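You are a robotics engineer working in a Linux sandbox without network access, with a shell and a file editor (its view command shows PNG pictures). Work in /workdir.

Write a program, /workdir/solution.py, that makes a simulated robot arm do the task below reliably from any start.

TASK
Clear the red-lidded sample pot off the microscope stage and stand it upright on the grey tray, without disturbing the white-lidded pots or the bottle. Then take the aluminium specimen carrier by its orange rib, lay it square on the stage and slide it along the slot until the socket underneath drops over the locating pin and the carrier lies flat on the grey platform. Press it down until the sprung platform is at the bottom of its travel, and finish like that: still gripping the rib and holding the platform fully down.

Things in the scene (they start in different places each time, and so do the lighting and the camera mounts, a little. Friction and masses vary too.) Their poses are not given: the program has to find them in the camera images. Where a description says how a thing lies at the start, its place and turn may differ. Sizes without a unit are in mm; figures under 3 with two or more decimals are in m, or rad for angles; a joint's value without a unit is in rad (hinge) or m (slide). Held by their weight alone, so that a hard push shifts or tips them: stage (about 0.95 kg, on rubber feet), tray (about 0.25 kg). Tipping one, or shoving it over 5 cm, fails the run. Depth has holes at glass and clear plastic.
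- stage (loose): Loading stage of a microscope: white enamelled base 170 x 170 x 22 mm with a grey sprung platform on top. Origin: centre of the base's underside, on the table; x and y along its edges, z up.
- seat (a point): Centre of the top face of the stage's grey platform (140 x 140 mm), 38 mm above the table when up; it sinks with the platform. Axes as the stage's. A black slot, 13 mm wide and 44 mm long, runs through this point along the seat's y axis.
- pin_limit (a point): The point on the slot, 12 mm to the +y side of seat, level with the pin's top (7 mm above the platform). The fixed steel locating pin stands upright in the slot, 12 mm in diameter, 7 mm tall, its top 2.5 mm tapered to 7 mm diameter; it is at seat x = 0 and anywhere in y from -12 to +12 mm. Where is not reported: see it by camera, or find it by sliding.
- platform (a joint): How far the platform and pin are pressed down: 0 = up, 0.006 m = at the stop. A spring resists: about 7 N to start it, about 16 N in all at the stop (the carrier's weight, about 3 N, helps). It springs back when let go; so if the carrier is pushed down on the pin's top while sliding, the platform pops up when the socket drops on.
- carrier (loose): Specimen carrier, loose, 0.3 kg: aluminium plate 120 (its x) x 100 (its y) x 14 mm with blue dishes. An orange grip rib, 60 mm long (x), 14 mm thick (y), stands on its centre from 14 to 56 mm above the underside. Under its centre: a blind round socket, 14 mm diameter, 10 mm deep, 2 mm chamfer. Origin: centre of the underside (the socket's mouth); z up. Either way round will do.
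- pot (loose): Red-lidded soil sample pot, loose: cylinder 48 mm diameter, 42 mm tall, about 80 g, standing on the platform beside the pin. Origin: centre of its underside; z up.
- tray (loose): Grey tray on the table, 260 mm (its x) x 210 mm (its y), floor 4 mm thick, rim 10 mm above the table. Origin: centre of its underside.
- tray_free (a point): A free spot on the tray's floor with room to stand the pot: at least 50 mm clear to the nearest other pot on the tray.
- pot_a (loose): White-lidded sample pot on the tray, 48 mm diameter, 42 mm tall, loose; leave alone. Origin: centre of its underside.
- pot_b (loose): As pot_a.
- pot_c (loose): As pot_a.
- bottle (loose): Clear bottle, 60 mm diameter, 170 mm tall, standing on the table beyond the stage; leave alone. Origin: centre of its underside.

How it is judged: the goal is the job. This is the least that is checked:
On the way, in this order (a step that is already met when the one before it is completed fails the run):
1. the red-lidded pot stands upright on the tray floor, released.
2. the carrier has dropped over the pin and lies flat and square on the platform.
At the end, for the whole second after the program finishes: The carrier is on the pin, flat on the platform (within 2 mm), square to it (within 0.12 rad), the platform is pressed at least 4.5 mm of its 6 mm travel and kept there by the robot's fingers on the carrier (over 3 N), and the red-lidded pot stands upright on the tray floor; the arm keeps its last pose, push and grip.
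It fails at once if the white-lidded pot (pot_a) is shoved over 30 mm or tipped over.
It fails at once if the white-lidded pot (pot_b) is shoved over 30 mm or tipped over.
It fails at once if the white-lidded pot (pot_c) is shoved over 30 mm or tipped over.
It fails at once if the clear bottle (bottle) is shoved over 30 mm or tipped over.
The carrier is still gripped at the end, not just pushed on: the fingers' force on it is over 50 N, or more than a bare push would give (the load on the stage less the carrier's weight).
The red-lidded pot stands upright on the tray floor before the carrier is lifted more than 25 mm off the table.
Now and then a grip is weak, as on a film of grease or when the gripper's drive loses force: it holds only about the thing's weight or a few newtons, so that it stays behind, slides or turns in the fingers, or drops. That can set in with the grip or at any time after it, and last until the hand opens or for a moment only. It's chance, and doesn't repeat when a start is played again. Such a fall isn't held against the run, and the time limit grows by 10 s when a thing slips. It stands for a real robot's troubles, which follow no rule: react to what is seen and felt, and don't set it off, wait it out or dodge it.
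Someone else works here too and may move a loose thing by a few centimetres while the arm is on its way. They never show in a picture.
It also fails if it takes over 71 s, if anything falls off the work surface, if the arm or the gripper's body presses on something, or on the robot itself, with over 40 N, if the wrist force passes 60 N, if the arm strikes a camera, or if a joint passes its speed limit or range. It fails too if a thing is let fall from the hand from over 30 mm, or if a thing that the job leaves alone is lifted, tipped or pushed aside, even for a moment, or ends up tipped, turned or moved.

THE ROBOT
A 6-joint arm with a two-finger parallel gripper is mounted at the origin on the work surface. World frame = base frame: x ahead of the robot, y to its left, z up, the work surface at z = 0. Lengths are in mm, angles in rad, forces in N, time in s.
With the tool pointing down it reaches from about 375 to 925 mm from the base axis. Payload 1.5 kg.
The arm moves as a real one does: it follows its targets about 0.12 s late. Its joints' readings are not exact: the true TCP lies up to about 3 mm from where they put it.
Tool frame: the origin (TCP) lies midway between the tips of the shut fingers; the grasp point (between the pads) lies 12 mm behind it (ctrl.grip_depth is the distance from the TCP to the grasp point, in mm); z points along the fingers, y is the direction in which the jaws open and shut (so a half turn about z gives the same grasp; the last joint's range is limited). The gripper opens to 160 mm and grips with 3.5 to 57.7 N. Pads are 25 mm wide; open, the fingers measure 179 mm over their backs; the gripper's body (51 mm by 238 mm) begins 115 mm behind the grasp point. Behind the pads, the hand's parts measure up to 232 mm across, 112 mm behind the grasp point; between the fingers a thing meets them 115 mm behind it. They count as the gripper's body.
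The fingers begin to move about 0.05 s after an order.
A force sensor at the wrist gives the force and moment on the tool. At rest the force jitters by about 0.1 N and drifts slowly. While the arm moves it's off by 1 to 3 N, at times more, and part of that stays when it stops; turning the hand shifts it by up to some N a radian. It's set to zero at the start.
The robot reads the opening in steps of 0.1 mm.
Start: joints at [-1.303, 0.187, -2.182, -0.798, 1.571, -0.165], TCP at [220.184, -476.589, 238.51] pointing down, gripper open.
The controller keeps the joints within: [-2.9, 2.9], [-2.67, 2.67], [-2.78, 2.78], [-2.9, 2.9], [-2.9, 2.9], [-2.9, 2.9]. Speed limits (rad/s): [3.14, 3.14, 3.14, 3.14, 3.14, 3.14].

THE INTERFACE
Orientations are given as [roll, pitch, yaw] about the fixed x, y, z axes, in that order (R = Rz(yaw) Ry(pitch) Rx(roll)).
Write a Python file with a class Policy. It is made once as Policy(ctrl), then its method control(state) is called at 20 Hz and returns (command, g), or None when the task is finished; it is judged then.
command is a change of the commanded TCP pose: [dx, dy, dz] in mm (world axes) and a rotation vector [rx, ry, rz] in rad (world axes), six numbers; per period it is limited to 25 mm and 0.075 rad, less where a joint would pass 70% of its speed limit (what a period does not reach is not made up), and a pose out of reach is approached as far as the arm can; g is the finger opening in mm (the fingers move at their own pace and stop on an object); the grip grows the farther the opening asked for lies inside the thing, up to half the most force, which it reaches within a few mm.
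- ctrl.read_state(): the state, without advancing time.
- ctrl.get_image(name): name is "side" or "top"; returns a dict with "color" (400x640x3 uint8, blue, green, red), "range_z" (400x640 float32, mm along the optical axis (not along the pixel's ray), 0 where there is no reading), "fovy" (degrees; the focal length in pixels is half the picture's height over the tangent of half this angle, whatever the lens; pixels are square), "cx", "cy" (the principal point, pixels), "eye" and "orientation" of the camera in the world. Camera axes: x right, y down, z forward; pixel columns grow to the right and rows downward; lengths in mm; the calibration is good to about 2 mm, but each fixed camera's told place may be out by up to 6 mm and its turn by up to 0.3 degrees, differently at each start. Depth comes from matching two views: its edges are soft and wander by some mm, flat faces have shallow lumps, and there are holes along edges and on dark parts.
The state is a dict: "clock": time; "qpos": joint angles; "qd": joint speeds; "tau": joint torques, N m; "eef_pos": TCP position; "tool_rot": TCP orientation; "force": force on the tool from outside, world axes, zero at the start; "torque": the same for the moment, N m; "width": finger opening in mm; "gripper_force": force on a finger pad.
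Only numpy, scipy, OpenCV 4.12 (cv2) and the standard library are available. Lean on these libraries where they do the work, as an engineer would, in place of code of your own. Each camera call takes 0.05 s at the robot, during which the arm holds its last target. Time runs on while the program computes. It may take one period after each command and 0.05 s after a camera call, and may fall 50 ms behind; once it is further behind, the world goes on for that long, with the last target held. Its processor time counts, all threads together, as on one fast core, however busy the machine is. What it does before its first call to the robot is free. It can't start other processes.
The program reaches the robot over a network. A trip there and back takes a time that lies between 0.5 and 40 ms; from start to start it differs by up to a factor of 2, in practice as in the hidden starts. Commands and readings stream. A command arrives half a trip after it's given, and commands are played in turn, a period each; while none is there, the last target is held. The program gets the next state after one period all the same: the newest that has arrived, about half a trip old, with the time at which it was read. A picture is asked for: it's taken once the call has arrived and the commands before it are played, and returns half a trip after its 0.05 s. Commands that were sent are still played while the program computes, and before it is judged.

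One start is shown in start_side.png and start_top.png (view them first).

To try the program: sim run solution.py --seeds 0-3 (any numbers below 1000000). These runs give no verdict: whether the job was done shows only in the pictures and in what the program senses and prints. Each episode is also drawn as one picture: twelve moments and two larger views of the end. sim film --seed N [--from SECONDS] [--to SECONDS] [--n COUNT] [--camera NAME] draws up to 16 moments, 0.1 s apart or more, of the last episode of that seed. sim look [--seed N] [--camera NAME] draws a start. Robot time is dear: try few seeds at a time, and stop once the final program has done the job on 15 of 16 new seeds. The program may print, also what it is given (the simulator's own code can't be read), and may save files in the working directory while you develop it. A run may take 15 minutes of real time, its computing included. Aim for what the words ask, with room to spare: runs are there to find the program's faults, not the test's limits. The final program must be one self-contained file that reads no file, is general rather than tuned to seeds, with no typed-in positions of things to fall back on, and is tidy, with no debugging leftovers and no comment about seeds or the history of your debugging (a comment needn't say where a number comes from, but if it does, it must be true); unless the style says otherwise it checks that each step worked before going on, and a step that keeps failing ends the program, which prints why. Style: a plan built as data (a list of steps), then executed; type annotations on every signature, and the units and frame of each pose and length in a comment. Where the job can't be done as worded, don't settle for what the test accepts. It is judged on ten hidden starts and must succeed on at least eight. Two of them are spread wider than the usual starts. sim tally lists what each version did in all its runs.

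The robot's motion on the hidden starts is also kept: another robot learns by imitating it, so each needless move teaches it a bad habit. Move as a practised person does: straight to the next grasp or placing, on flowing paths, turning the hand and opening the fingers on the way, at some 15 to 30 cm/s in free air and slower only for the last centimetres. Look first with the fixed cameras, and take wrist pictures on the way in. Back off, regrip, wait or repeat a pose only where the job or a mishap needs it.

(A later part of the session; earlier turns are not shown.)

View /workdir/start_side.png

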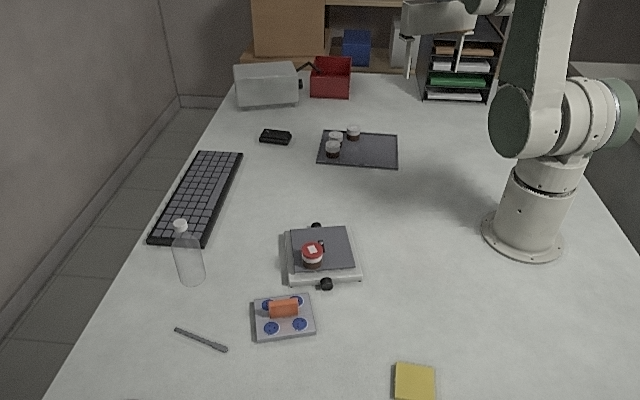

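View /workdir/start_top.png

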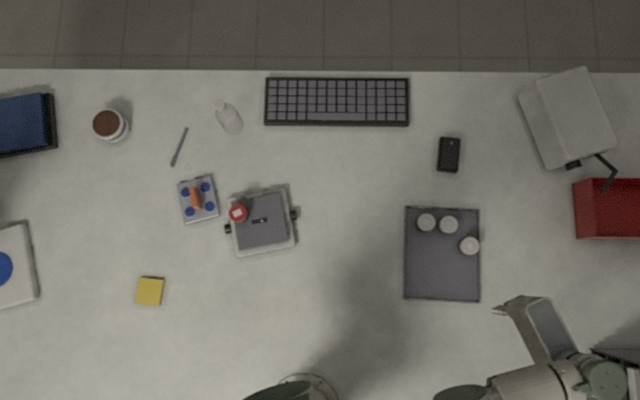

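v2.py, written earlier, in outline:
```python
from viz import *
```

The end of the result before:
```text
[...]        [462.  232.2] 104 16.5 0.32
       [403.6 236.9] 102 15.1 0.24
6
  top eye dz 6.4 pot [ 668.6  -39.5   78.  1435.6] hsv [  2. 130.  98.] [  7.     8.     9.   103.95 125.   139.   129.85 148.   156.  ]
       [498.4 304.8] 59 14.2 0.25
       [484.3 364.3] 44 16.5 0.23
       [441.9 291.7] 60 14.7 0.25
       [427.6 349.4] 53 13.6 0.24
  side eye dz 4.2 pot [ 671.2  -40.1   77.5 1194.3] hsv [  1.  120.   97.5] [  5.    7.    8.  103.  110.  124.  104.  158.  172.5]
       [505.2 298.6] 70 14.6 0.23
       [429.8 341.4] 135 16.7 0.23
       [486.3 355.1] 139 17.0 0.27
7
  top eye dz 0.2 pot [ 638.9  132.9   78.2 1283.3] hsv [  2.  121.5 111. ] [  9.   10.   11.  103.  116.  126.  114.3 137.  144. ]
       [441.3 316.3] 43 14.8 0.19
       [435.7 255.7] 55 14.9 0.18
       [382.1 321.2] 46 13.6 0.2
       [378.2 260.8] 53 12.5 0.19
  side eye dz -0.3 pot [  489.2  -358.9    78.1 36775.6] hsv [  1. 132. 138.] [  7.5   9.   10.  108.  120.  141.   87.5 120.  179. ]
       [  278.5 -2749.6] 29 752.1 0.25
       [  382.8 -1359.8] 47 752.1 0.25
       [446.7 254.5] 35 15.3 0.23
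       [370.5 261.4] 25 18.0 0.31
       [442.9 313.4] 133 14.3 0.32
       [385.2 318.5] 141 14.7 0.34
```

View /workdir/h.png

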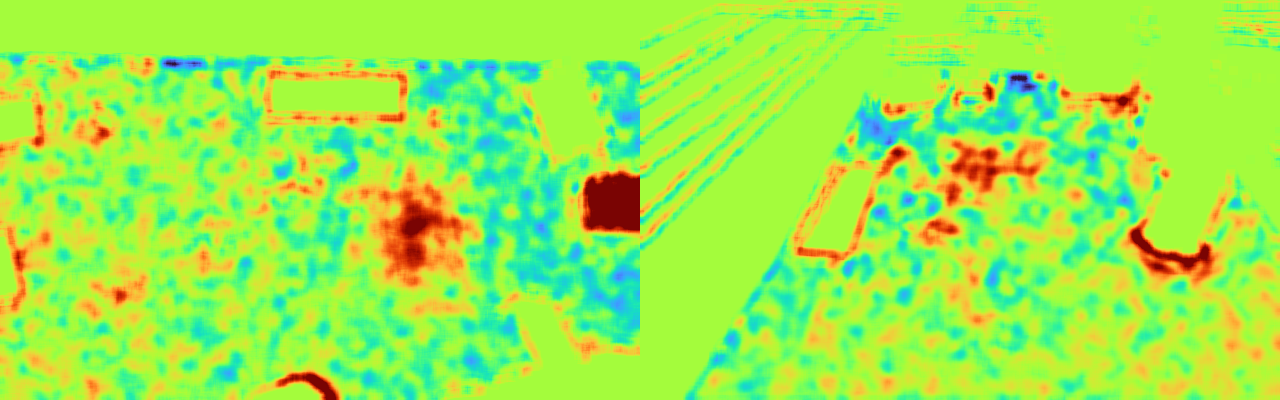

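```bash
cd /workdir; cat > exp1.py <<'E'
import numpy as np, pickle
from scipy.spatial.transform import Rotation as Rot
class Policy:
    def __init__(s, ctrl):
        s.c=ctrl; s.st=ctrl.read_state(); s.p=s.st['eef_pos'].copy(); s.R=Rot.from_euler('xyz',s.st['tool_rot']); s.g=160; s.log=[]; s.ims={}; s.gen=s.run()
    def go(s,p,yaw,T,g=None,pic=False):
        p=np.array(p,float); n=int(T*20); d=p-s.p; R=Rot.from_euler('xyz',[np.pi,0,yaw]); rv=(R*s.R.inv()).as_rotvec()
        t=np.linspace(0,1,n+1); u=np.diff(10*t**3-15*t**4+6*t**5); s.R=R
        if g is not None: s.g=g
        for i,k in enumerate(u):
            if pic and i==n//2: s.c.get_image('side')
            s.p=s.p+d*k; yield np.r_[d*k,rv*k]
    def wait(s,n,g=None,name=None):
        if g is not None: s.g=g
        for _ in range(n): yield np.zeros(6)
        if name:
            s.ims[name]={'state':s.st,'side':s.c.get_image('side'),'top':s.c.get_image('top')}
            print(name,s.st['clock'],(s.st['eef_pos']-s.p).round(2),(Rot.from_euler('xyz',s.st['tool_rot'])*s.R.inv()).as_rotvec().round(4),s.st['force'].round(1),s.st['width'],s.st['gripper_force'],s.st['qpos'].round(2))
    def run(s):
        yield from s.go([694.6,-58.8,130],0,3.5,90,True); yield from s.wait(10,name='overpot')
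        yield from s.go([694.6,-58.8,54],0,1); yield from s.wait(20,30,'pot')
        yield from s.go([694.6,-58.8,100],0,.7); yield from s.wait(6,name='potup')
        yield from s.go([350,-400,100],0,2.5); yield from s.wait(6,name='overtray')
        yield from s.go([350,-400,22],0,1.2); yield from s.wait(10,name='tray'); yield from s.wait(10,80,'released')
        yield from s.go([350,-400,110],0,1); yield from s.wait(4,name='left')
        yield from s.go([455,219.7,110],.21,3,60); yield from s.wait(6,name='overcar')
        yield from s.go([455,219.7,24],.21,1.2); yield from s.wait(20,0,'car')
        yield from s.go([455,219.7,90],.21,1); yield from s.wait(6,name='carup')
        yield from s.go([652,-103,90],-.22,2.2); yield from s.wait(6,name='overstage')
        yield from s.go([652,-103,76],-.22,.6); yield from s.wait(6,name='low')
        f0=s.st['force'][2]
        for i in range(200):
            if s.st['force'][2]-f0>24: break
            s.p=s.p+[0,0,-.25]; yield np.array([0,0,-.25,0,0,0])
        yield from s.wait(30,name='end')
        pickle.dump((s.log,s.ims),open('exp1.pkl','wb'))
    def control(s,st):
        s.st=st; c=next(s.gen,None); s.log.append((st,s.p.copy(),s.g))
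        return None if c is None else (c,s.g)
E
sim run exp1.py --seeds 0; ls pics; python3 -c "import matplotlib"
```

```text
seed 0: ran (31.49 s, 0.06 s of it while the program computed)
  peaks (forces smoothed over 0.04 s; joint_speed as a share of its limit): {'wrist_N': 23.13, 'joint_speed': 0.3}
  printed:
    overpot 4.05 [ 1.49 -5.72  4.82] [-0.0024 -0.0138 -0.0001] [-1.6 -0.3 -0.4] 89.948 0.0 [-0.22  0.69 -1.75 -0.89  1.57 -0.22]
    pot 6.1583 [ 1.92 -5.65  5.25] [-0.0025 -0.015   0.0001] [-1.8 -0.2  1.2] 47.459999999999994 28.85144054889679 [-0.22  0.84 -1.77 -1.05  1.57 -0.22]
    potup 7.2667 [ 1.19 -5.56  4.65] [-0.0022 -0.0131  0.    ] [-1.5 -0.1 -1.3] 47.459999999999994 28.846996128559113 [-0.22  0.75 -1.76 -0.95  1.57 -0.22]
    overtray 10.175 [ 1.91 -5.33  4.87] [-0.0024 -0.0141  0.0009] [-1.2 -0.4 -0.9] 47.459999999999994 28.847079277038574 [-1.02  0.55 -2.29 -1.28  1.58 -1.02]
    tray 11.975 [ 1.67 -6.    5.21] [-0.0032 -0.0144 -0.0001] [-1.1 -0.6 -1.3] 47.459999999999994 28.845954537391663 [-1.02  0.8  -2.29 -1.52  1.58 -1.02]
    released 12.5833 [ 1.63 -5.96  4.98] [-0.003  -0.0143 -0.0001] [-1.3 -0.2 -0.2] 80.00399999999999 0.0 [-1.02  0.8  -2.29 -1.52  1.58 -1.02]
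    left 13.8917 [ 1.14 -5.06  4.48] [-0.0015 -0.0134 -0.    ] [-1.2 -0.1 -0.2] 80.00399999999999 0.0 [-1.02  0.52 -2.28 -1.25  1.58 -1.02]
    overcar 17.3 [ 1.51 -6.01  4.77] [ 0.0004 -0.0139 -0.0006] [-1.6 -0.9 -0.1] 60.003 0.0 [ 0.27  0.49 -2.38 -1.32  1.57  0.06]
    car 19.6 [ 1.87 -5.38  5.11] [ 0.0013 -0.0148  0.0001] [-1.1 -1.2  0.2] 13.899 28.847632706165314 [ 0.27  0.79 -2.39 -1.62  1.57  0.06]
    carup 21.0083 [ 1.11 -5.73  4.53] [ 0.0003 -0.0132  0.    ] [-1.7 -0.5 -3.2] 13.899 28.841038048267365 [ 0.27  0.56 -2.39 -1.4   1.57  0.06]
    overstage 23.6167 [ 1.26 -5.04  4.61] [-0.005  -0.0125  0.0008] [-1.3 -0.1 -3.2] 13.899 28.84069114923477 [-0.29  0.72 -1.89 -1.05  1.57 -0.07]
    low 24.625 [ 1.56 -5.66  4.59] [-0.0052 -0.0129 -0.0001] [-1.1  0.1 -2.9] 13.899 28.840649127960205 [-0.29  0.75 -1.89 -1.09  1.57 -0.07]
    end 30.025 [ 6.17 -6.87 10.32] [-0.0091 -0.0273  0.0003] [-6.3  1.5 22.4] 13.899 28.8681623339653 [-0.29  0.79 -1.89 -1.14  1.57 -0.08]
seed 0 drawn, picture: /workdir/pics/film_9_0.png
1 run
film_9_0.png
Traceback (most recent call last):
  File "<string>", line 1, in <module>
    import matplotlib
ModuleNotFoundError: No module named 'matplotlib'
```

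View /workdir/pics/film_9_0.png

```bash
cd /workdir; cat > a1.py <<'E'
import pickle,numpy as np,cv2
from scipy.spatial.transform import Rotation as Rot
np.set_printoptions(suppress=True,linewidth=170,precision=2)
log,ims=pickle.load(open('exp1.pkl','rb'))
for i,(s,p,g) in enumerate(log):
    t=s['clock']
    if 1.5<t<2.2 or 5<t<5.8 or 12<t<12.4 or 18.5<t<19.2 or (t>24.6 and i%2==0): print(round(t,3),p,s['eef_pos']-p,s['force'],s['torque'],round(s['width'],1),round(s['gripper_force'],1),s['tool_rot'][:2]*100)
names=['overpot','pot','overtray','released','left','overcar','car','carup','overstage','low','end','end']
for c in ('side','top'):
  t=[ims[n][c]['color'][40:380,150:550] for n in names]
  cv2.imwrite(f'm_{c}.png',np.vstack([np.hstack(t[i:i+4]) for i in range(0,12,4)]))
E
python3 a1.py
```

View /workdir/m_side.png

View /workdir/m_top.png

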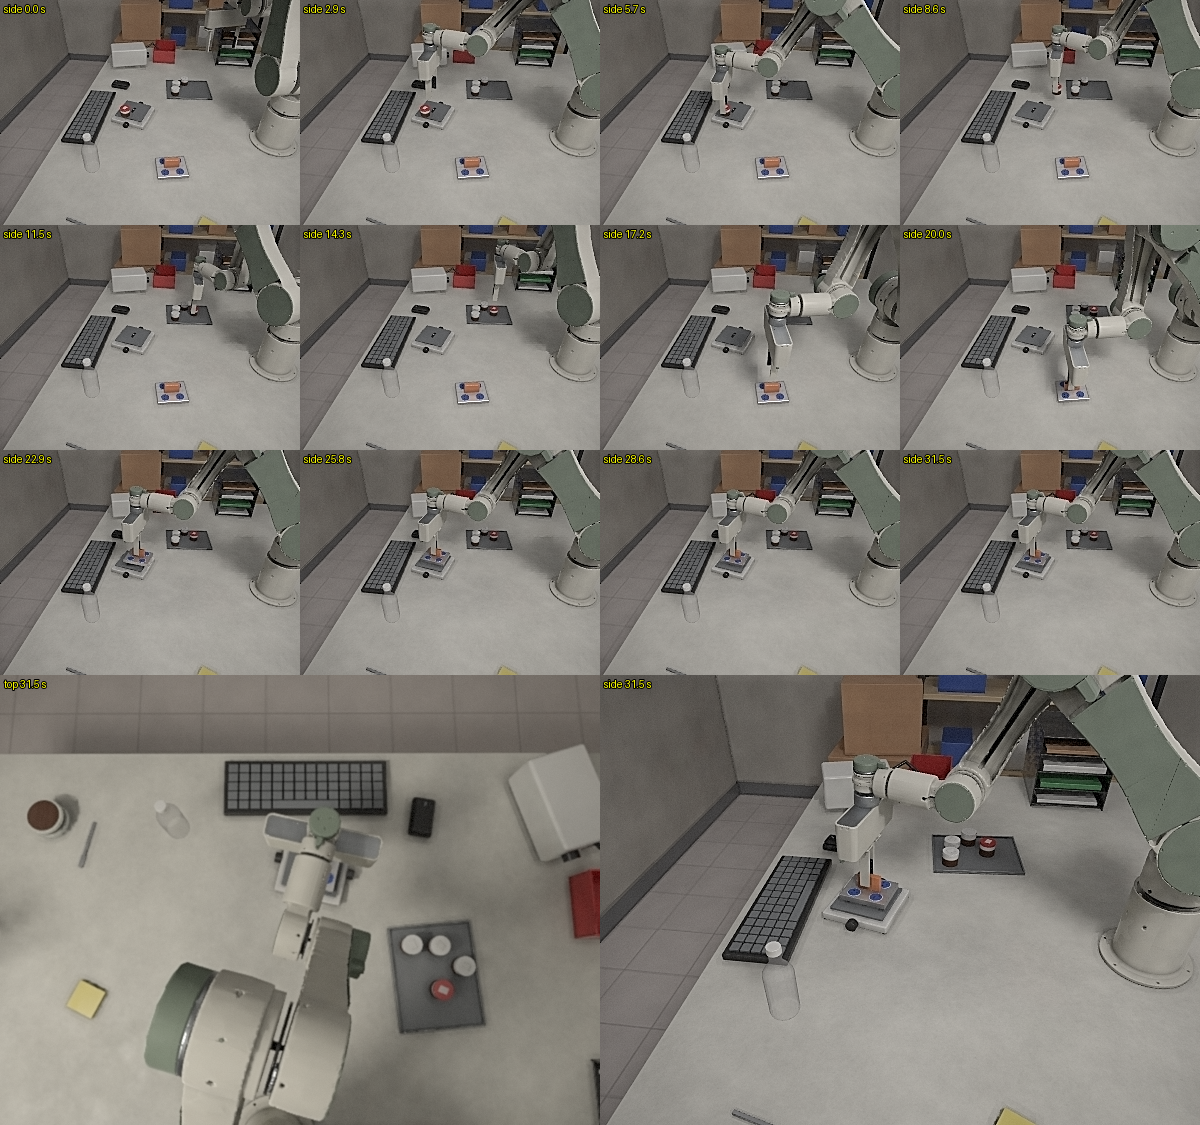

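```text
1.55 [ 418.57 -297.83  190.15] [-37.4  -39.45  14.13] [-0.85  0.39  0.27] [0.01 0.05 0.01] 89.9 0.0 [-314.08   -0.63]
1.6 [ 431.18 -286.91  187.4 ] [-38.35 -39.39  13.71] [-0.81  1.02 -0.36] [0.04 0.06 0.  ] 89.9 0.0 [-314.05   -0.51]
1.65 [ 443.88 -275.91  184.63] [-38.94 -39.66  13.64] [-0.64  0.73  0.24] [ 0.03  0.06 -0.  ] 89.9 0.0 [-314.05   -0.5 ]
1.7 [ 456.62 -264.87  181.86] [-39.17 -40.01  13.78] [-0.81 -0.06 -0.21] [0.01 0.06 0.01] 89.9 0.0 [-314.05   -0.56]
1.75 [ 469.37 -253.84  179.08] [-39.3  -40.22  13.84] [-0.91  0.64 -0.55] [0.04 0.04 0.02] 89.9 0.0 [-314.05   -0.61]
1.85 [ 482.07 -242.84  176.31] [-28.58 -29.95  11.16] [ 4.04  3.75 -1.16] [ 0.37 -0.36  0.02] 89.9 0.0 [-313.63   -0.6 ]
1.9 [ 494.68 -231.92  173.56] [-35.58 -36.    12.1 ] [-3.85 -2.36 -0.31] [-0.18  0.34 -0.01] 89.9 0.0 [-314.16   -0.49]
1.95 [ 507.18 -221.1   170.84] [-37.98 -38.97  13.2 ] [-0.55 -1.35 -0.16] [-0.09  0.09  0.01] 89.9 0.0 [314.16  -0.68]
2.0 [ 519.51 -210.42  168.15] [-38.45 -39.26  13.62] [-1.38  0.19  0.24] [0.05 0.1  0.01] 89.9 0.0 [-314.07   -0.77]
2.05 [ 531.63 -199.92  165.51] [-38.32 -39.54  13.54] [-0.01 -0.65  0.1 ] [-0.05  0.07  0.  ] 89.9 0.0 [-314.1   -0.8]
2.1 [ 543.51 -189.63  162.92] [-37.77 -38.79  13.2 ] [-1.22  0.01  0.38] [ 0.03  0.06 -0.  ] 89.9 0.0 [-314.07   -0.78]
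2.15 [ 555.12 -179.59  160.39] [-37.02 -37.96  12.84] [-1.44  0.7  -0.66] [0.04 0.04 0.01] 89.9 0.0 [-314.07   -0.79]
5.008 [694.6  -58.8   54.65] [ 0.61 -5.46 11.39] [-1.07 -0.6  -0.87] [0.   0.07 0.02] 89.9 0.0 [313.99  -1.04]
5.058 [694.6  -58.8   54.09] [ 0.69 -5.48  8.52] [-1.15 -0.7  -1.1 ] [-0.01  0.07  0.01] 89.9 0.0 [313.98  -1.08]
5.108 [694.6 -58.8  54. ] [ 0.81 -5.51  6.31] [-1.82 -0.51 -0.91] [0.01 0.1  0.  ] 89.9 0.0 [313.97  -1.12]
5.158 [694.6 -58.8  54. ] [ 0.98 -5.53  5.09] [-1.96 -0.66 -0.98] [0.01 0.08 0.01] 89.9 0.0 [313.96  -1.19]
5.208 [694.6 -58.8  54. ] [ 1.25 -5.58  4.78] [-1.55 -0.65 -0.49] [0.01 0.09 0.02] 89.9 0.0 [313.94  -1.28]
5.258 [694.6 -58.8  54. ] [ 1.61 -5.65  5.08] [-1.45 -0.71 -0.01] [0.   0.08 0.02] 85.5 0.0 [313.91  -1.4 ]
5.308 [694.6 -58.8  54. ] [ 1.98 -5.71  5.45] [-1.09 -0.53 -0.07] [0.01 0.06 0.01] 77.4 0.0 [313.89  -1.51]
5.358 [694.6 -58.8  54. ] [ 1.91 -5.71  5.35] [-1.34 -0.3   0.13] [-0.01  0.07  0.  ] 68.0 0.0 [313.89  -1.5 ]
5.408 [694.6 -58.8  54. ] [ 1.76 -5.44  5.14] [-1.45  0.6  -0.31] [ 0.12  0.08 -0.  ] 58.1 0.1 [313.97  -1.46]
5.458 [694.6 -58.8  54. ] [ 1.88 -5.41  5.28] [-1.38  0.27 -0.24] [0.14 0.07 0.01] 48.0 0.1 [313.97  -1.49]
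5.508 [694.6 -58.8  54. ] [ 1.84 -5.71  5.27] [-1.47 -0.19  0.13] [0.07 0.09 0.02] 47.5 28.8 [313.93  -1.49]
5.558 [694.6 -58.8  54. ] [ 1.84 -5.71  5.29] [-1.18 -0.44 -0.5 ] [0.01 0.08 0.02] 47.5 28.8 [313.91  -1.48]
5.608 [694.6 -58.8  54. ] [ 1.85 -5.63  5.28] [-1.32 -0.28 -0.08] [-0.02  0.09  0.01] 47.5 28.8 [313.89  -1.48]
5.658 [694.6 -58.8  54. ] [ 1.84 -5.64  5.27] [-1.25 -0.25 -0.22] [0.08 0.1  0.02] 47.5 28.8 [313.93  -1.49]
5.708 [694.6 -58.8  54. ] [ 1.85 -5.64  5.28] [-1.3  -0.39 -0.17] [0.05 0.1  0.01] 47.5 28.8 [313.92  -1.48]
5.758 [694.6 -58.8  54. ] [ 1.85 -5.63  5.28] [-1.24 -0.43 -0.33] [-0.    0.08  0.01] 47.5 28.8 [313.9   -1.48]
12.133 [ 350. -400.   22.] [ 1.62 -5.94  5.11] [-1.29 -0.42 -1.41] [-0.    0.06  0.  ] 47.5 28.8 [313.86  -1.42]
12.183 [ 350. -400.   22.] [ 1.68 -6.02  5.15] [-1.23 -0.29 -0.3 ] [0.01 0.08 0.01] 51.9 0.0 [313.83  -1.44]
12.233 [ 350. -400.   22.] [ 1.74 -6.13  5.23] [-1.15 -0.35 -0.1 ] [-0.01  0.06  0.02] 60.0 0.0 [313.81  -1.46]
12.283 [ 350. -400.   22.] [ 1.66 -6.01  5.12] [-1.43 -0.25 -0.42] [0.01 0.07 0.01] 69.5 0.0 [313.84  -1.44]
12.333 [ 350. -400.   22.] [ 1.67 -6.01  5.09] [-1.27 -0.12 -0.04] [0.01 0.07 0.02] 76.3 0.0 [313.84  -1.44]
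12.383 [ 350. -400.   22.] [ 1.67 -6.03  5.09] [-1.51 -0.03 -0.06] [0.01 0.07 0.01] 78.8 0.0 [313.84  -1.44]
18.55 [455.  219.7  24. ] [ 0.8  -5.9   5.35] [-1.6  -0.42 -0.24] [0.01 0.07 0.  ] 60.0 0.0 [313.89  -1.05]
18.6 [455.  219.7  24. ] [ 1.09 -5.82  4.72] [-1.75 -0.52 -0.3 ] [-0.02  0.08  0.02] 60.0 0.0 [313.9   -1.17]
18.65 [455.  219.7  24. ] [ 1.39 -5.72  4.66] [-1.56 -0.35 -0.6 ] [-0.01  0.07  0.02] 60.0 0.0 [313.9   -1.28]
18.7 [455.  219.7  24. ] [ 1.71 -5.62  4.94] [-1.41 -0.67 -0.21] [-0.01  0.08  0.02] 55.6 0.0 [313.91  -1.4 ]
18.75 [455.  219.7  24. ] [ 1.93 -5.54  5.1 ] [-1.52 -0.53 -0.1 ] [0.01 0.09 0.02] 47.5 0.0 [313.92  -1.48]
18.8 [455.  219.7  24. ] [ 1.82 -5.61  5.02] [-1.77 -0.56 -0.55] [-0.02  0.09  0.02] 38.0 0.0 [313.91  -1.45]
18.85 [455.  219.7  24. ] [ 1.67 -4.86  5.05] [-2.36  2.5  -0.39] [0.42 0.21 0.  ] 28.1 0.3 [-314.14   -1.44]
18.9 [455.  219.7  24. ] [ 1.72 -5.15  5.07] [-1.23 -0.66 -0.35] [0.05 0.08 0.01] 18.1 0.2 [314.02  -1.46]
18.95 [455.  219.7  24. ] [ 1.89 -5.44  5.11] [-1.34 -1.3   0.29] [-0.    0.15  0.03] 13.9 28.8 [313.98  -1.47]
19.0 [455.  219.7  24. ] [ 1.89 -5.43  5.11] [-1.26 -1.75  0.57] [-0.05  0.08  0.01] 13.9 28.8 [313.96  -1.48]
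19.05 [455.  219.7  24. ] [ 1.87 -5.37  5.12] [-0.85 -1.28 -0.11] [0.   0.05 0.01] 13.9 28.8 [313.97  -1.48]
19.1 [455.  219.7  24. ] [ 1.88 -5.38  5.1 ] [-1.05 -1.29  0.28] [0.02 0.1  0.02] 13.9 28.8 [313.99  -1.48]
19.15 [455.  219.7  24. ] [ 1.88 -5.37  5.12] [-0.91 -1.28  0.16] [-0.01  0.09 -0.  ] 13.9 28.8 [313.97  -1.48]
24.625 [ 652.   -103.     75.75] [ 1.56 -5.66  4.84] [-1.05  0.06 -2.94] [0.04 0.07 0.01] 13.9 28.8 [313.93  -1.37]
24.825 [ 652.   -103.     75.25] [ 1.54 -5.65  5.35] [-1.34  0.2  -3.08] [0.02 0.07 0.  ] 13.9 28.8 [313.93  -1.37]
24.925 [ 652.   -103.     74.75] [ 1.65 -5.69  5.94] [-1.52  0.19 -3.01] [0.05 0.08 0.03] 13.9 28.8 [313.93  -1.43]
25.025 [ 652.   -103.     74.25] [ 1.92 -5.75  6.36] [-0.98 -0.1  -2.97] [0.02 0.04 0.01] 13.9 28.8 [313.92  -1.52]
25.125 [ 652.   -103.     73.75] [ 1.7  -5.71  6.01] [-1.21 -0.16 -3.12] [0.01 0.06 0.01] 13.9 28.8 [313.93  -1.44]
25.225 [ 652.   -103.     73.25] [ 1.56 -5.65  5.74] [-1.12 -0.16 -3.2 ] [0.02 0.06 0.  ] 13.9 28.8 [313.93  -1.4 ]
25.325 [ 652.   -103.     72.75] [ 1.55 -5.66  5.66] [-1.39  0.11 -2.97] [0.03 0.07 0.02] 13.9 28.8 [313.93  -1.39]
25.425 [ 652.   -103.     72.25] [ 1.56 -5.66  5.64] [-1.11 -0.08 -3.25] [0.02 0.06 0.02] 13.9 28.8 [313.93  -1.39]
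25.525 [ 652.   -103.     71.75] [ 1.55 -5.66  5.61] [-1.08 -0.12 -3.  ] [ 0.02  0.07 -0.02] 13.9 28.8 [313.93  -1.39]
25.625 [ 652.   -103.     71.25] [ 1.54 -5.65  5.6 ] [-1.17 -0.31 -2.81] [0.03 0.06 0.01] 13.9 28.8 [313.93  -1.39]
25.725 [ 652.   -103.     70.75] [ 1.54 -5.66  5.6 ] [-1.34 -0.19 -2.56] [0.02 0.06 0.01] 13.9 28.8 [313.93  -1.39]
25.825 [ 652.   -103.     70.25] [ 1.54 -5.65  5.59] [-1.3  -0.2  -2.83] [0.01 0.05 0.02] 13.9 28.8 [313.93  -1.39]
25.925 [ 652.   -103.     69.75] [ 1.54 -5.65  5.6 ] [-1.16 -0.22 -2.66] [ 0.02  0.06 -0.  ] 13.9 28.8 [313.93  -1.39]
26.025 [ 652.   -103.     69.25] [ 1.54 -5.66  5.6 ] [-1.32 -0.04 -2.6 ] [0.02 0.08 0.01] 13.9 28.8 [313.93  -1.39]
26.125 [ 652.   -103.     68.75] [ 1.54 -5.66  5.59] [-0.98 -0.21 -2.72] [ 0.01  0.04 -0.  ] 13.9 28.8 [313.93  -1.39]
26.225 [ 652.   -103.     68.25] [ 1.62 -5.7   5.68] [-1.71 -0.12 -1.29] [0.06 0.17 0.01] 13.9 28.8 [313.92  -1.42]
26.325 [ 652.   -103.     67.75] [ 2.01 -5.8   6.15] [-2.01 -0.13 -0.37] [0.08 0.2  0.02] 13.9 28.8 [313.92  -1.54]
26.425 [ 652.   -103.     67.25] [ 2.39 -5.9   6.59] [-2.24 -0.24  1.59] [0.11 0.3  0.02] 13.9 28.8 [313.91  -1.66]
26.525 [ 652.   -103.     66.75] [ 2.75 -5.99  7.  ] [-2.63  0.24  4.06] [0.18 0.39 0.03] 13.9 28.8 [313.91  -1.76]
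26.625 [ 652.   -103.     66.25] [ 2.79 -6.    6.97] [-2.35 -0.26  4.58] [0.13 0.33 0.02] 13.9 28.8 [313.91  -1.76]
26.725 [ 652.   -103.     65.75] [ 2.79 -6.    6.88] [-2.36 -0.07  5.47] [0.16 0.3  0.03] 13.9 28.8 [313.91  -1.74]
26.825 [ 652.   -103.     65.25] [ 2.81 -6.01  6.88] [-2.84 -0.14  6.16] [0.18 0.42 0.01] 13.9 28.8 [313.91  -1.75]
26.925 [ 652.   -103.     64.75] [ 2.83 -6.02  6.95] [-3.37  0.29  6.78] [0.21 0.56 0.03] 13.9 28.8 [313.91  -1.76]
27.025 [ 652.   -103.     64.25] [ 2.85 -6.02  7.02] [-3.45  0.15  7.41] [0.25 0.62 0.03] 13.9 28.8 [313.9   -1.77]
27.125 [ 652.   -103.     63.75] [ 2.98 -6.05  7.17] [-3.29  0.24  7.66] [0.24 0.62 0.03] 13.9 28.8 [313.9   -1.81]
27.225 [ 652.   -103.     63.25] [ 3.04 -6.07  7.27] [-3.61  0.56  8.26] [0.26 0.65 0.02] 13.9 28.8 [313.9   -1.84]
27.325 [ 652.   -103.     62.75] [ 3.22 -6.12  7.47] [-3.35  0.7   8.98] [0.3  0.72 0.02] 13.9 28.8 [313.9   -1.89]
27.425 [ 652.   -103.     62.25] [ 3.32 -6.14  7.58] [-3.6   0.64  9.58] [0.31 0.75 0.04] 13.9 28.8 [313.9   -1.92]
27.525 [ 652.   -103.     61.75] [ 3.4  -6.16  7.7 ] [-3.92  0.7  10.17] [0.31 0.81 0.04] 13.9 28.8 [313.9   -1.95]
27.625 [ 652.   -103.     61.25] [ 3.58 -6.21  7.9 ] [-4.    0.61 10.74] [0.33 0.8  0.03] 13.9 28.8 [313.9   -2.01]
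27.725 [ 652.   -103.     60.75] [ 3.62 -6.21  7.97] [-4.32  0.68 10.97] [0.33 0.82 0.03] 13.9 28.8 [313.9   -2.02]
27.825 [ 652.   -103.     60.25] [ 3.79 -6.26  8.17] [-4.51  0.59 11.62] [0.34 0.85 0.04] 13.9 28.8 [313.89  -2.08]
27.925 [ 652.   -103.     59.75] [ 3.87 -6.28  8.27] [-4.51  0.53 12.1 ] [0.36 0.84 0.06] 13.9 28.8 [313.89  -2.11]
28.025 [ 652.   -103.     59.25] [ 4.03 -6.32  8.46] [-4.55  0.72 12.67] [0.36 0.91 0.04] 13.9 28.9 [313.89  -2.16]
28.125 [ 652.   -103.     58.75] [ 4.33 -6.39  8.78] [-4.45  0.97 13.84] [0.38 0.9  0.04] 13.9 28.9 [313.89  -2.25]
28.225 [ 652.   -103.     58.25] [ 4.69 -6.48  9.23] [-5.24  0.87 15.82] [0.44 1.06 0.04] 13.9 28.9 [313.88  -2.37]
28.325 [ 652.   -103.     57.75] [ 5.02 -6.57  9.68] [-5.66  0.86 17.7 ] [0.47 1.14 0.05] 13.9 28.9 [313.88  -2.49]
28.425 [ 652.   -103.     57.25] [ 5.4  -6.67 10.15] [-6.04  1.05 19.55] [0.53 1.28 0.05] 13.9 28.9 [313.87  -2.61]
28.525 [ 652. -103.   57.] [ 5.76 -6.77 10.35] [-6.49  1.1  21.22] [0.61 1.45 0.04] 13.9 28.9 [313.87  -2.73]
28.625 [ 652. -103.   57.] [ 6.05 -6.84 10.32] [-6.33  1.3  21.97] [0.6  1.42 0.07] 13.9 28.9 [313.86  -2.84]
28.725 [ 652. -103.   57.] [ 6.17 -6.87 10.32] [-6.42  1.33 22.43] [0.61 1.44 0.05] 13.9 28.9 [313.87  -2.87]
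28.825 [ 652. -103.   57.] [ 6.17 -6.87 10.32] [-6.54  1.37 22.28] [0.59 1.41 0.06] 13.9 28.9 [313.86  -2.87]
28.925 [ 652. -103.   57.] [ 6.17 -6.87 10.32] [-6.29  1.2  22.36] [0.61 1.43 0.05] 13.9 28.9 [313.86  -2.87]
29.025 [ 652. -103.   57.] [ 6.17 -6.87 10.32] [-6.35  1.46 22.3 ] [0.61 1.43 0.05] 13.9 28.9 [313.86  -2.87]
29.125 [ 652. -103.   57.] [ 6.17 -6.87 10.32] [-6.22  1.37 22.33] [0.62 1.44 0.05] 13.9 28.9 [313.86  -2.87]
29.225 [ 652. -103.   57.] [ 6.17 -6.87 10.32] [-6.49  1.15 22.13] [0.6  1.42 0.07] 13.9 28.9 [313.86  -2.87]
29.325 [ 652. -103.   57.] [ 6.17 -6.87 10.32] [-6.22  1.17 22.44] [0.6  1.43 0.06] 13.9 28.9 [313.86  -2.87]
29.425 [ 652. -103.   57.] [ 6.17 -6.87 10.32] [-6.33  1.42 22.27] [0.6  1.43 0.07] 13.9 28.9 [313.86  -2.87]
29.525 [ 652. -103.   57.] [ 6.17 -6.87 10.32] [-6.27  1.36 22.2 ] [0.6  1.44 0.07] 13.9 28.9 [313.86  -2.87]
29.625 [ 652. -103.   57.] [ 6.17 -6.87 10.32] [-6.24  1.4  22.22] [0.6  1.42 0.06] 13.9 28.9 [313.86  -2.87]
29.725 [ 652. -103.   57.] [ 6.17 -6.87 10.32] [-6.25  1.38 22.38] [0.61 1.43 0.07] 13.9 28.9 [313.86  -2.87]
29.825 [ 652. -103.   57.] [ 6.17 -6.87 10.32] [-6.28  1.35 22.4 ] [0.61 1.41 0.05] 13.9 28.9 [313.86  -2.87]
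29.925 [ 652. -103.   57.] [ 6.17 -6.87 10.32] [-6.25  1.31 22.21] [0.61 1.43 0.07] 13.9 28.9 [313.86  -2.87]
```

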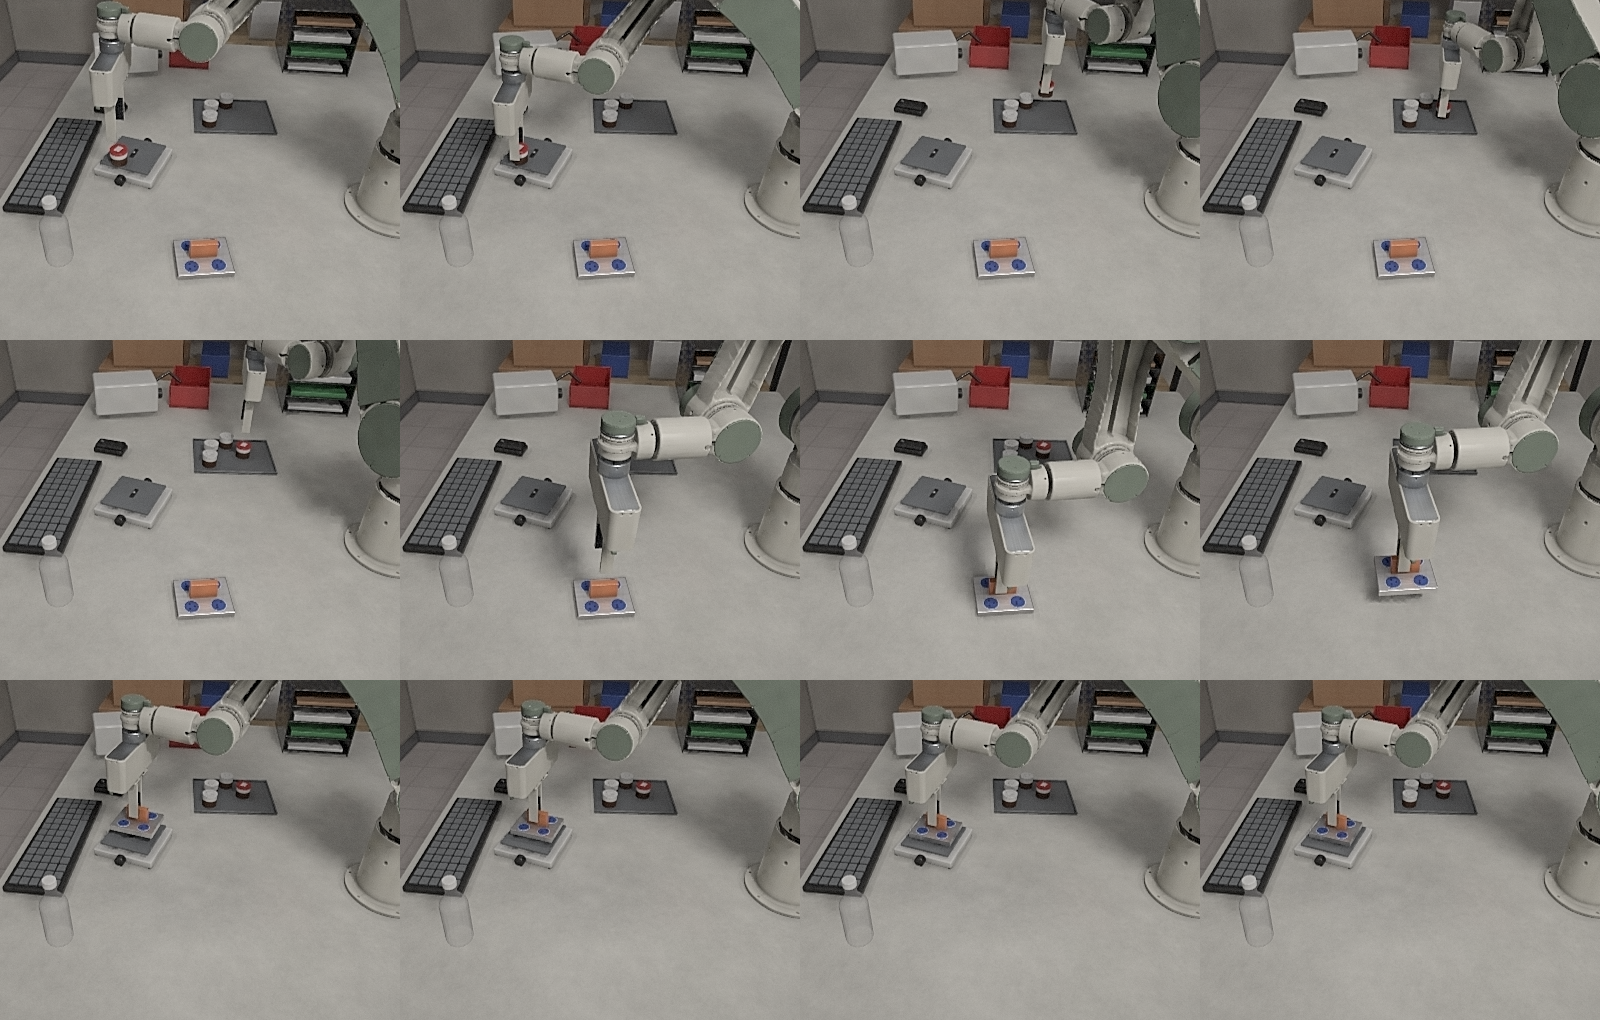

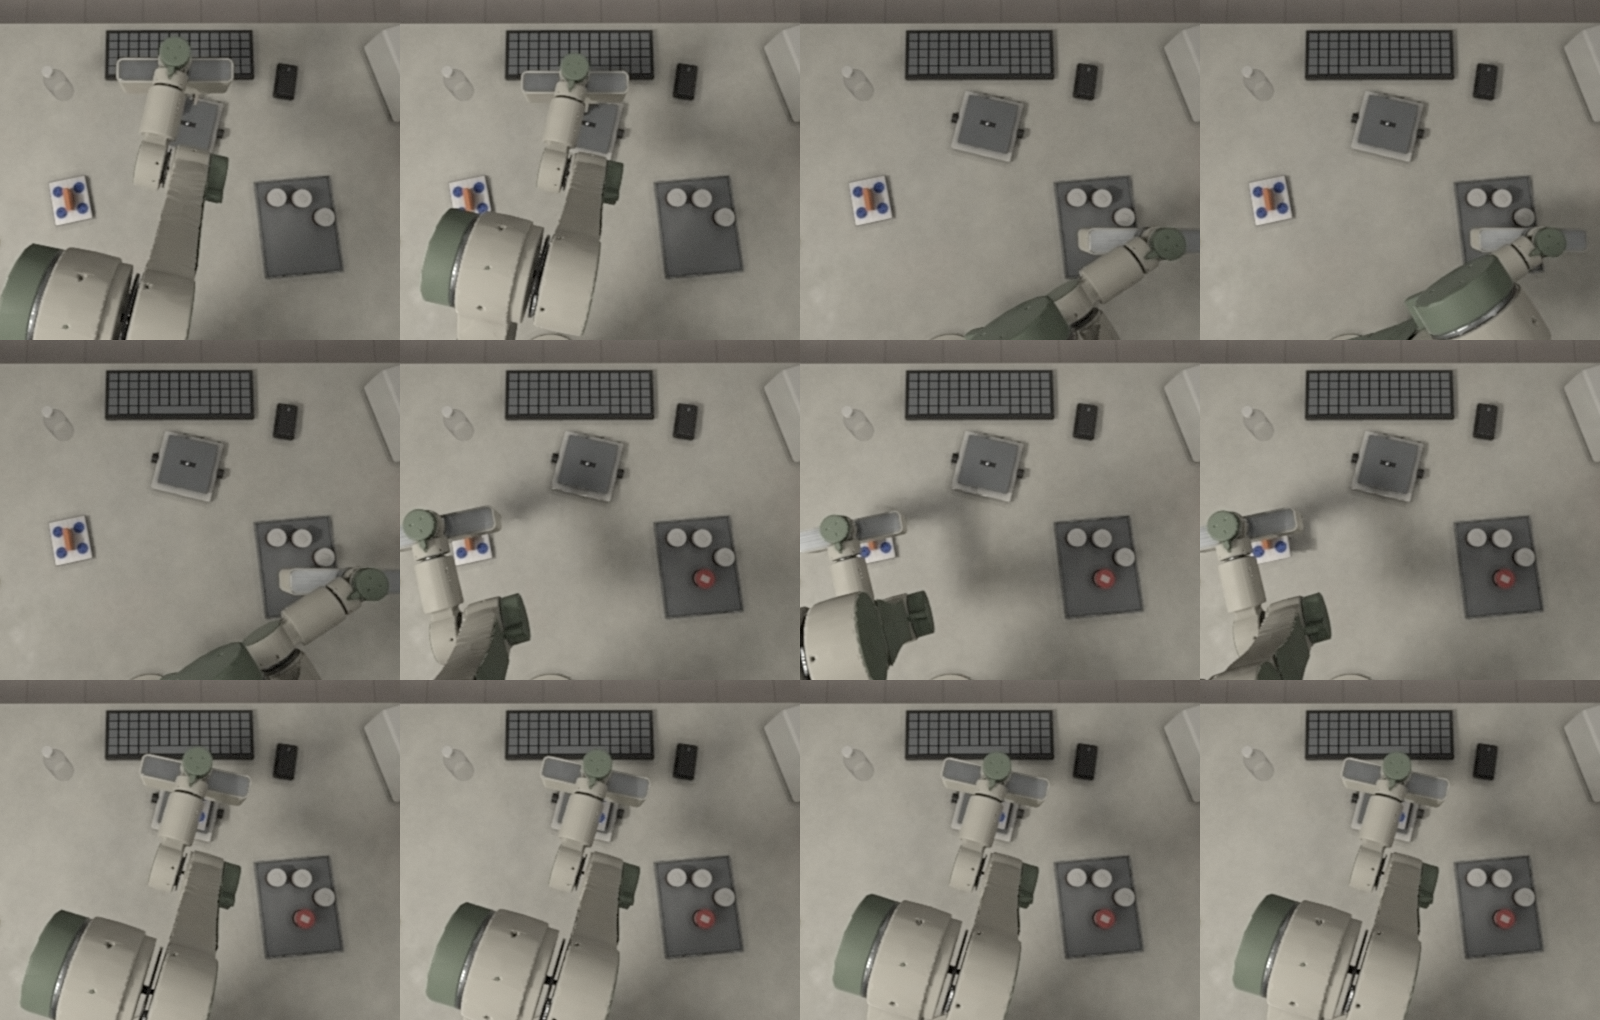

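```bash
cd /workdir; cat > a2.py <<'E'
import pickle,numpy as np,cv2
from v2 import *
np.set_printoptions(suppress=True,linewidth=170,precision=2)
log,ims=pickle.load(open('exp1.pkl','rb'))
for s,p,g in log[:12]: print(round(s['clock'],3),p,s['eef_pos'],s['force'],s['tool_rot']*100)
S={0:(655,-101),1:(590,140),2:(627,85),3:(596,-56),4:(652,17),5:(577,-48),6:(642,-80),7:(600,82)}
r=[[ortho(load(k)[n][0],S[k],38,45,.45) for k in range(8)] for n in('top','side')]
r.append([ortho(ims[k][n],S[0],38,45,.45) for n in ('top','side') for k in('overtray','released','overcar','car')])
r=np.vstack([np.hstack(x) for x in r]); cv2.imwrite('o1.png',cv2.convertScaleAbs(r,alpha=1.6))
r=[ortho(ims[k]['side'],S[0],38,140,.7) for k in('car','overstage','low','end')]
cv2.imwrite('o2.png',np.hstack(r))
E
python3 a2.py
```

View /workdir/o1.png

View /workdir/o2.png

```text
0.0 [ 218.66 -470.94  233.71] [ 218.65 -470.95  233.71] [0. 0. 0.] [-313.92    1.39 -113.8 ]
0.05 [ 218.76 -470.86  233.69] [ 218.64 -470.89  233.65] [ 0.1   0.03 -0.11] [-313.92    1.4  -113.8 ]
0.1 [ 219.   -470.65  233.63] [ 218.65 -470.9   233.67] [ 0.04 -0.08 -0.04] [-313.92    1.4  -113.8 ]
0.15 [ 219.46 -470.25  233.53] [ 218.64 -470.93  233.72] [ 0.01  0.07 -0.12] [-313.92    1.39 -113.8 ]
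0.2 [ 220.2  -469.6   233.37] [ 218.66 -470.92  233.75] [-0.22  0.02 -0.28] [-313.92    1.38 -113.8 ]
0.25 [ 221.27 -468.68  233.14] [ 218.69 -470.97  233.83] [-0.37 -0.1  -0.31] [-313.94    1.35 -113.79]
0.3 [ 222.72 -467.42  232.82] [ 219.23 -471.29  234.24] [-0.59 -0.12 -0.31] [-313.96    1.19 -113.7 ]
0.35 [ 224.59 -465.8   232.42] [ 220.24 -471.85  235.08] [-0.35  0.3   0.18] [-314.02    0.89 -113.54]
0.4 [ 226.91 -463.79  231.91] [ 221.58 -472.04  235.81] [-0.52 -0.19  0.38] [-314.06    0.61 -113.3 ]
0.45 [ 229.72 -461.36  231.3 ] [ 223.3  -471.69  236.27] [-0.29 -0.1  -0.14] [-314.1     0.42 -112.95]
0.5 [ 233.04 -458.49  230.58] [ 225.43 -471.13  236.76] [-0.36 -0.48  0.17] [-314.14    0.18 -112.5 ]
0.55 [ 236.88 -455.16  229.74] [ 227.9  -469.65  236.75] [-0.53 -0.32 -0.26] [ 314.16    0.03 -111.94]
```

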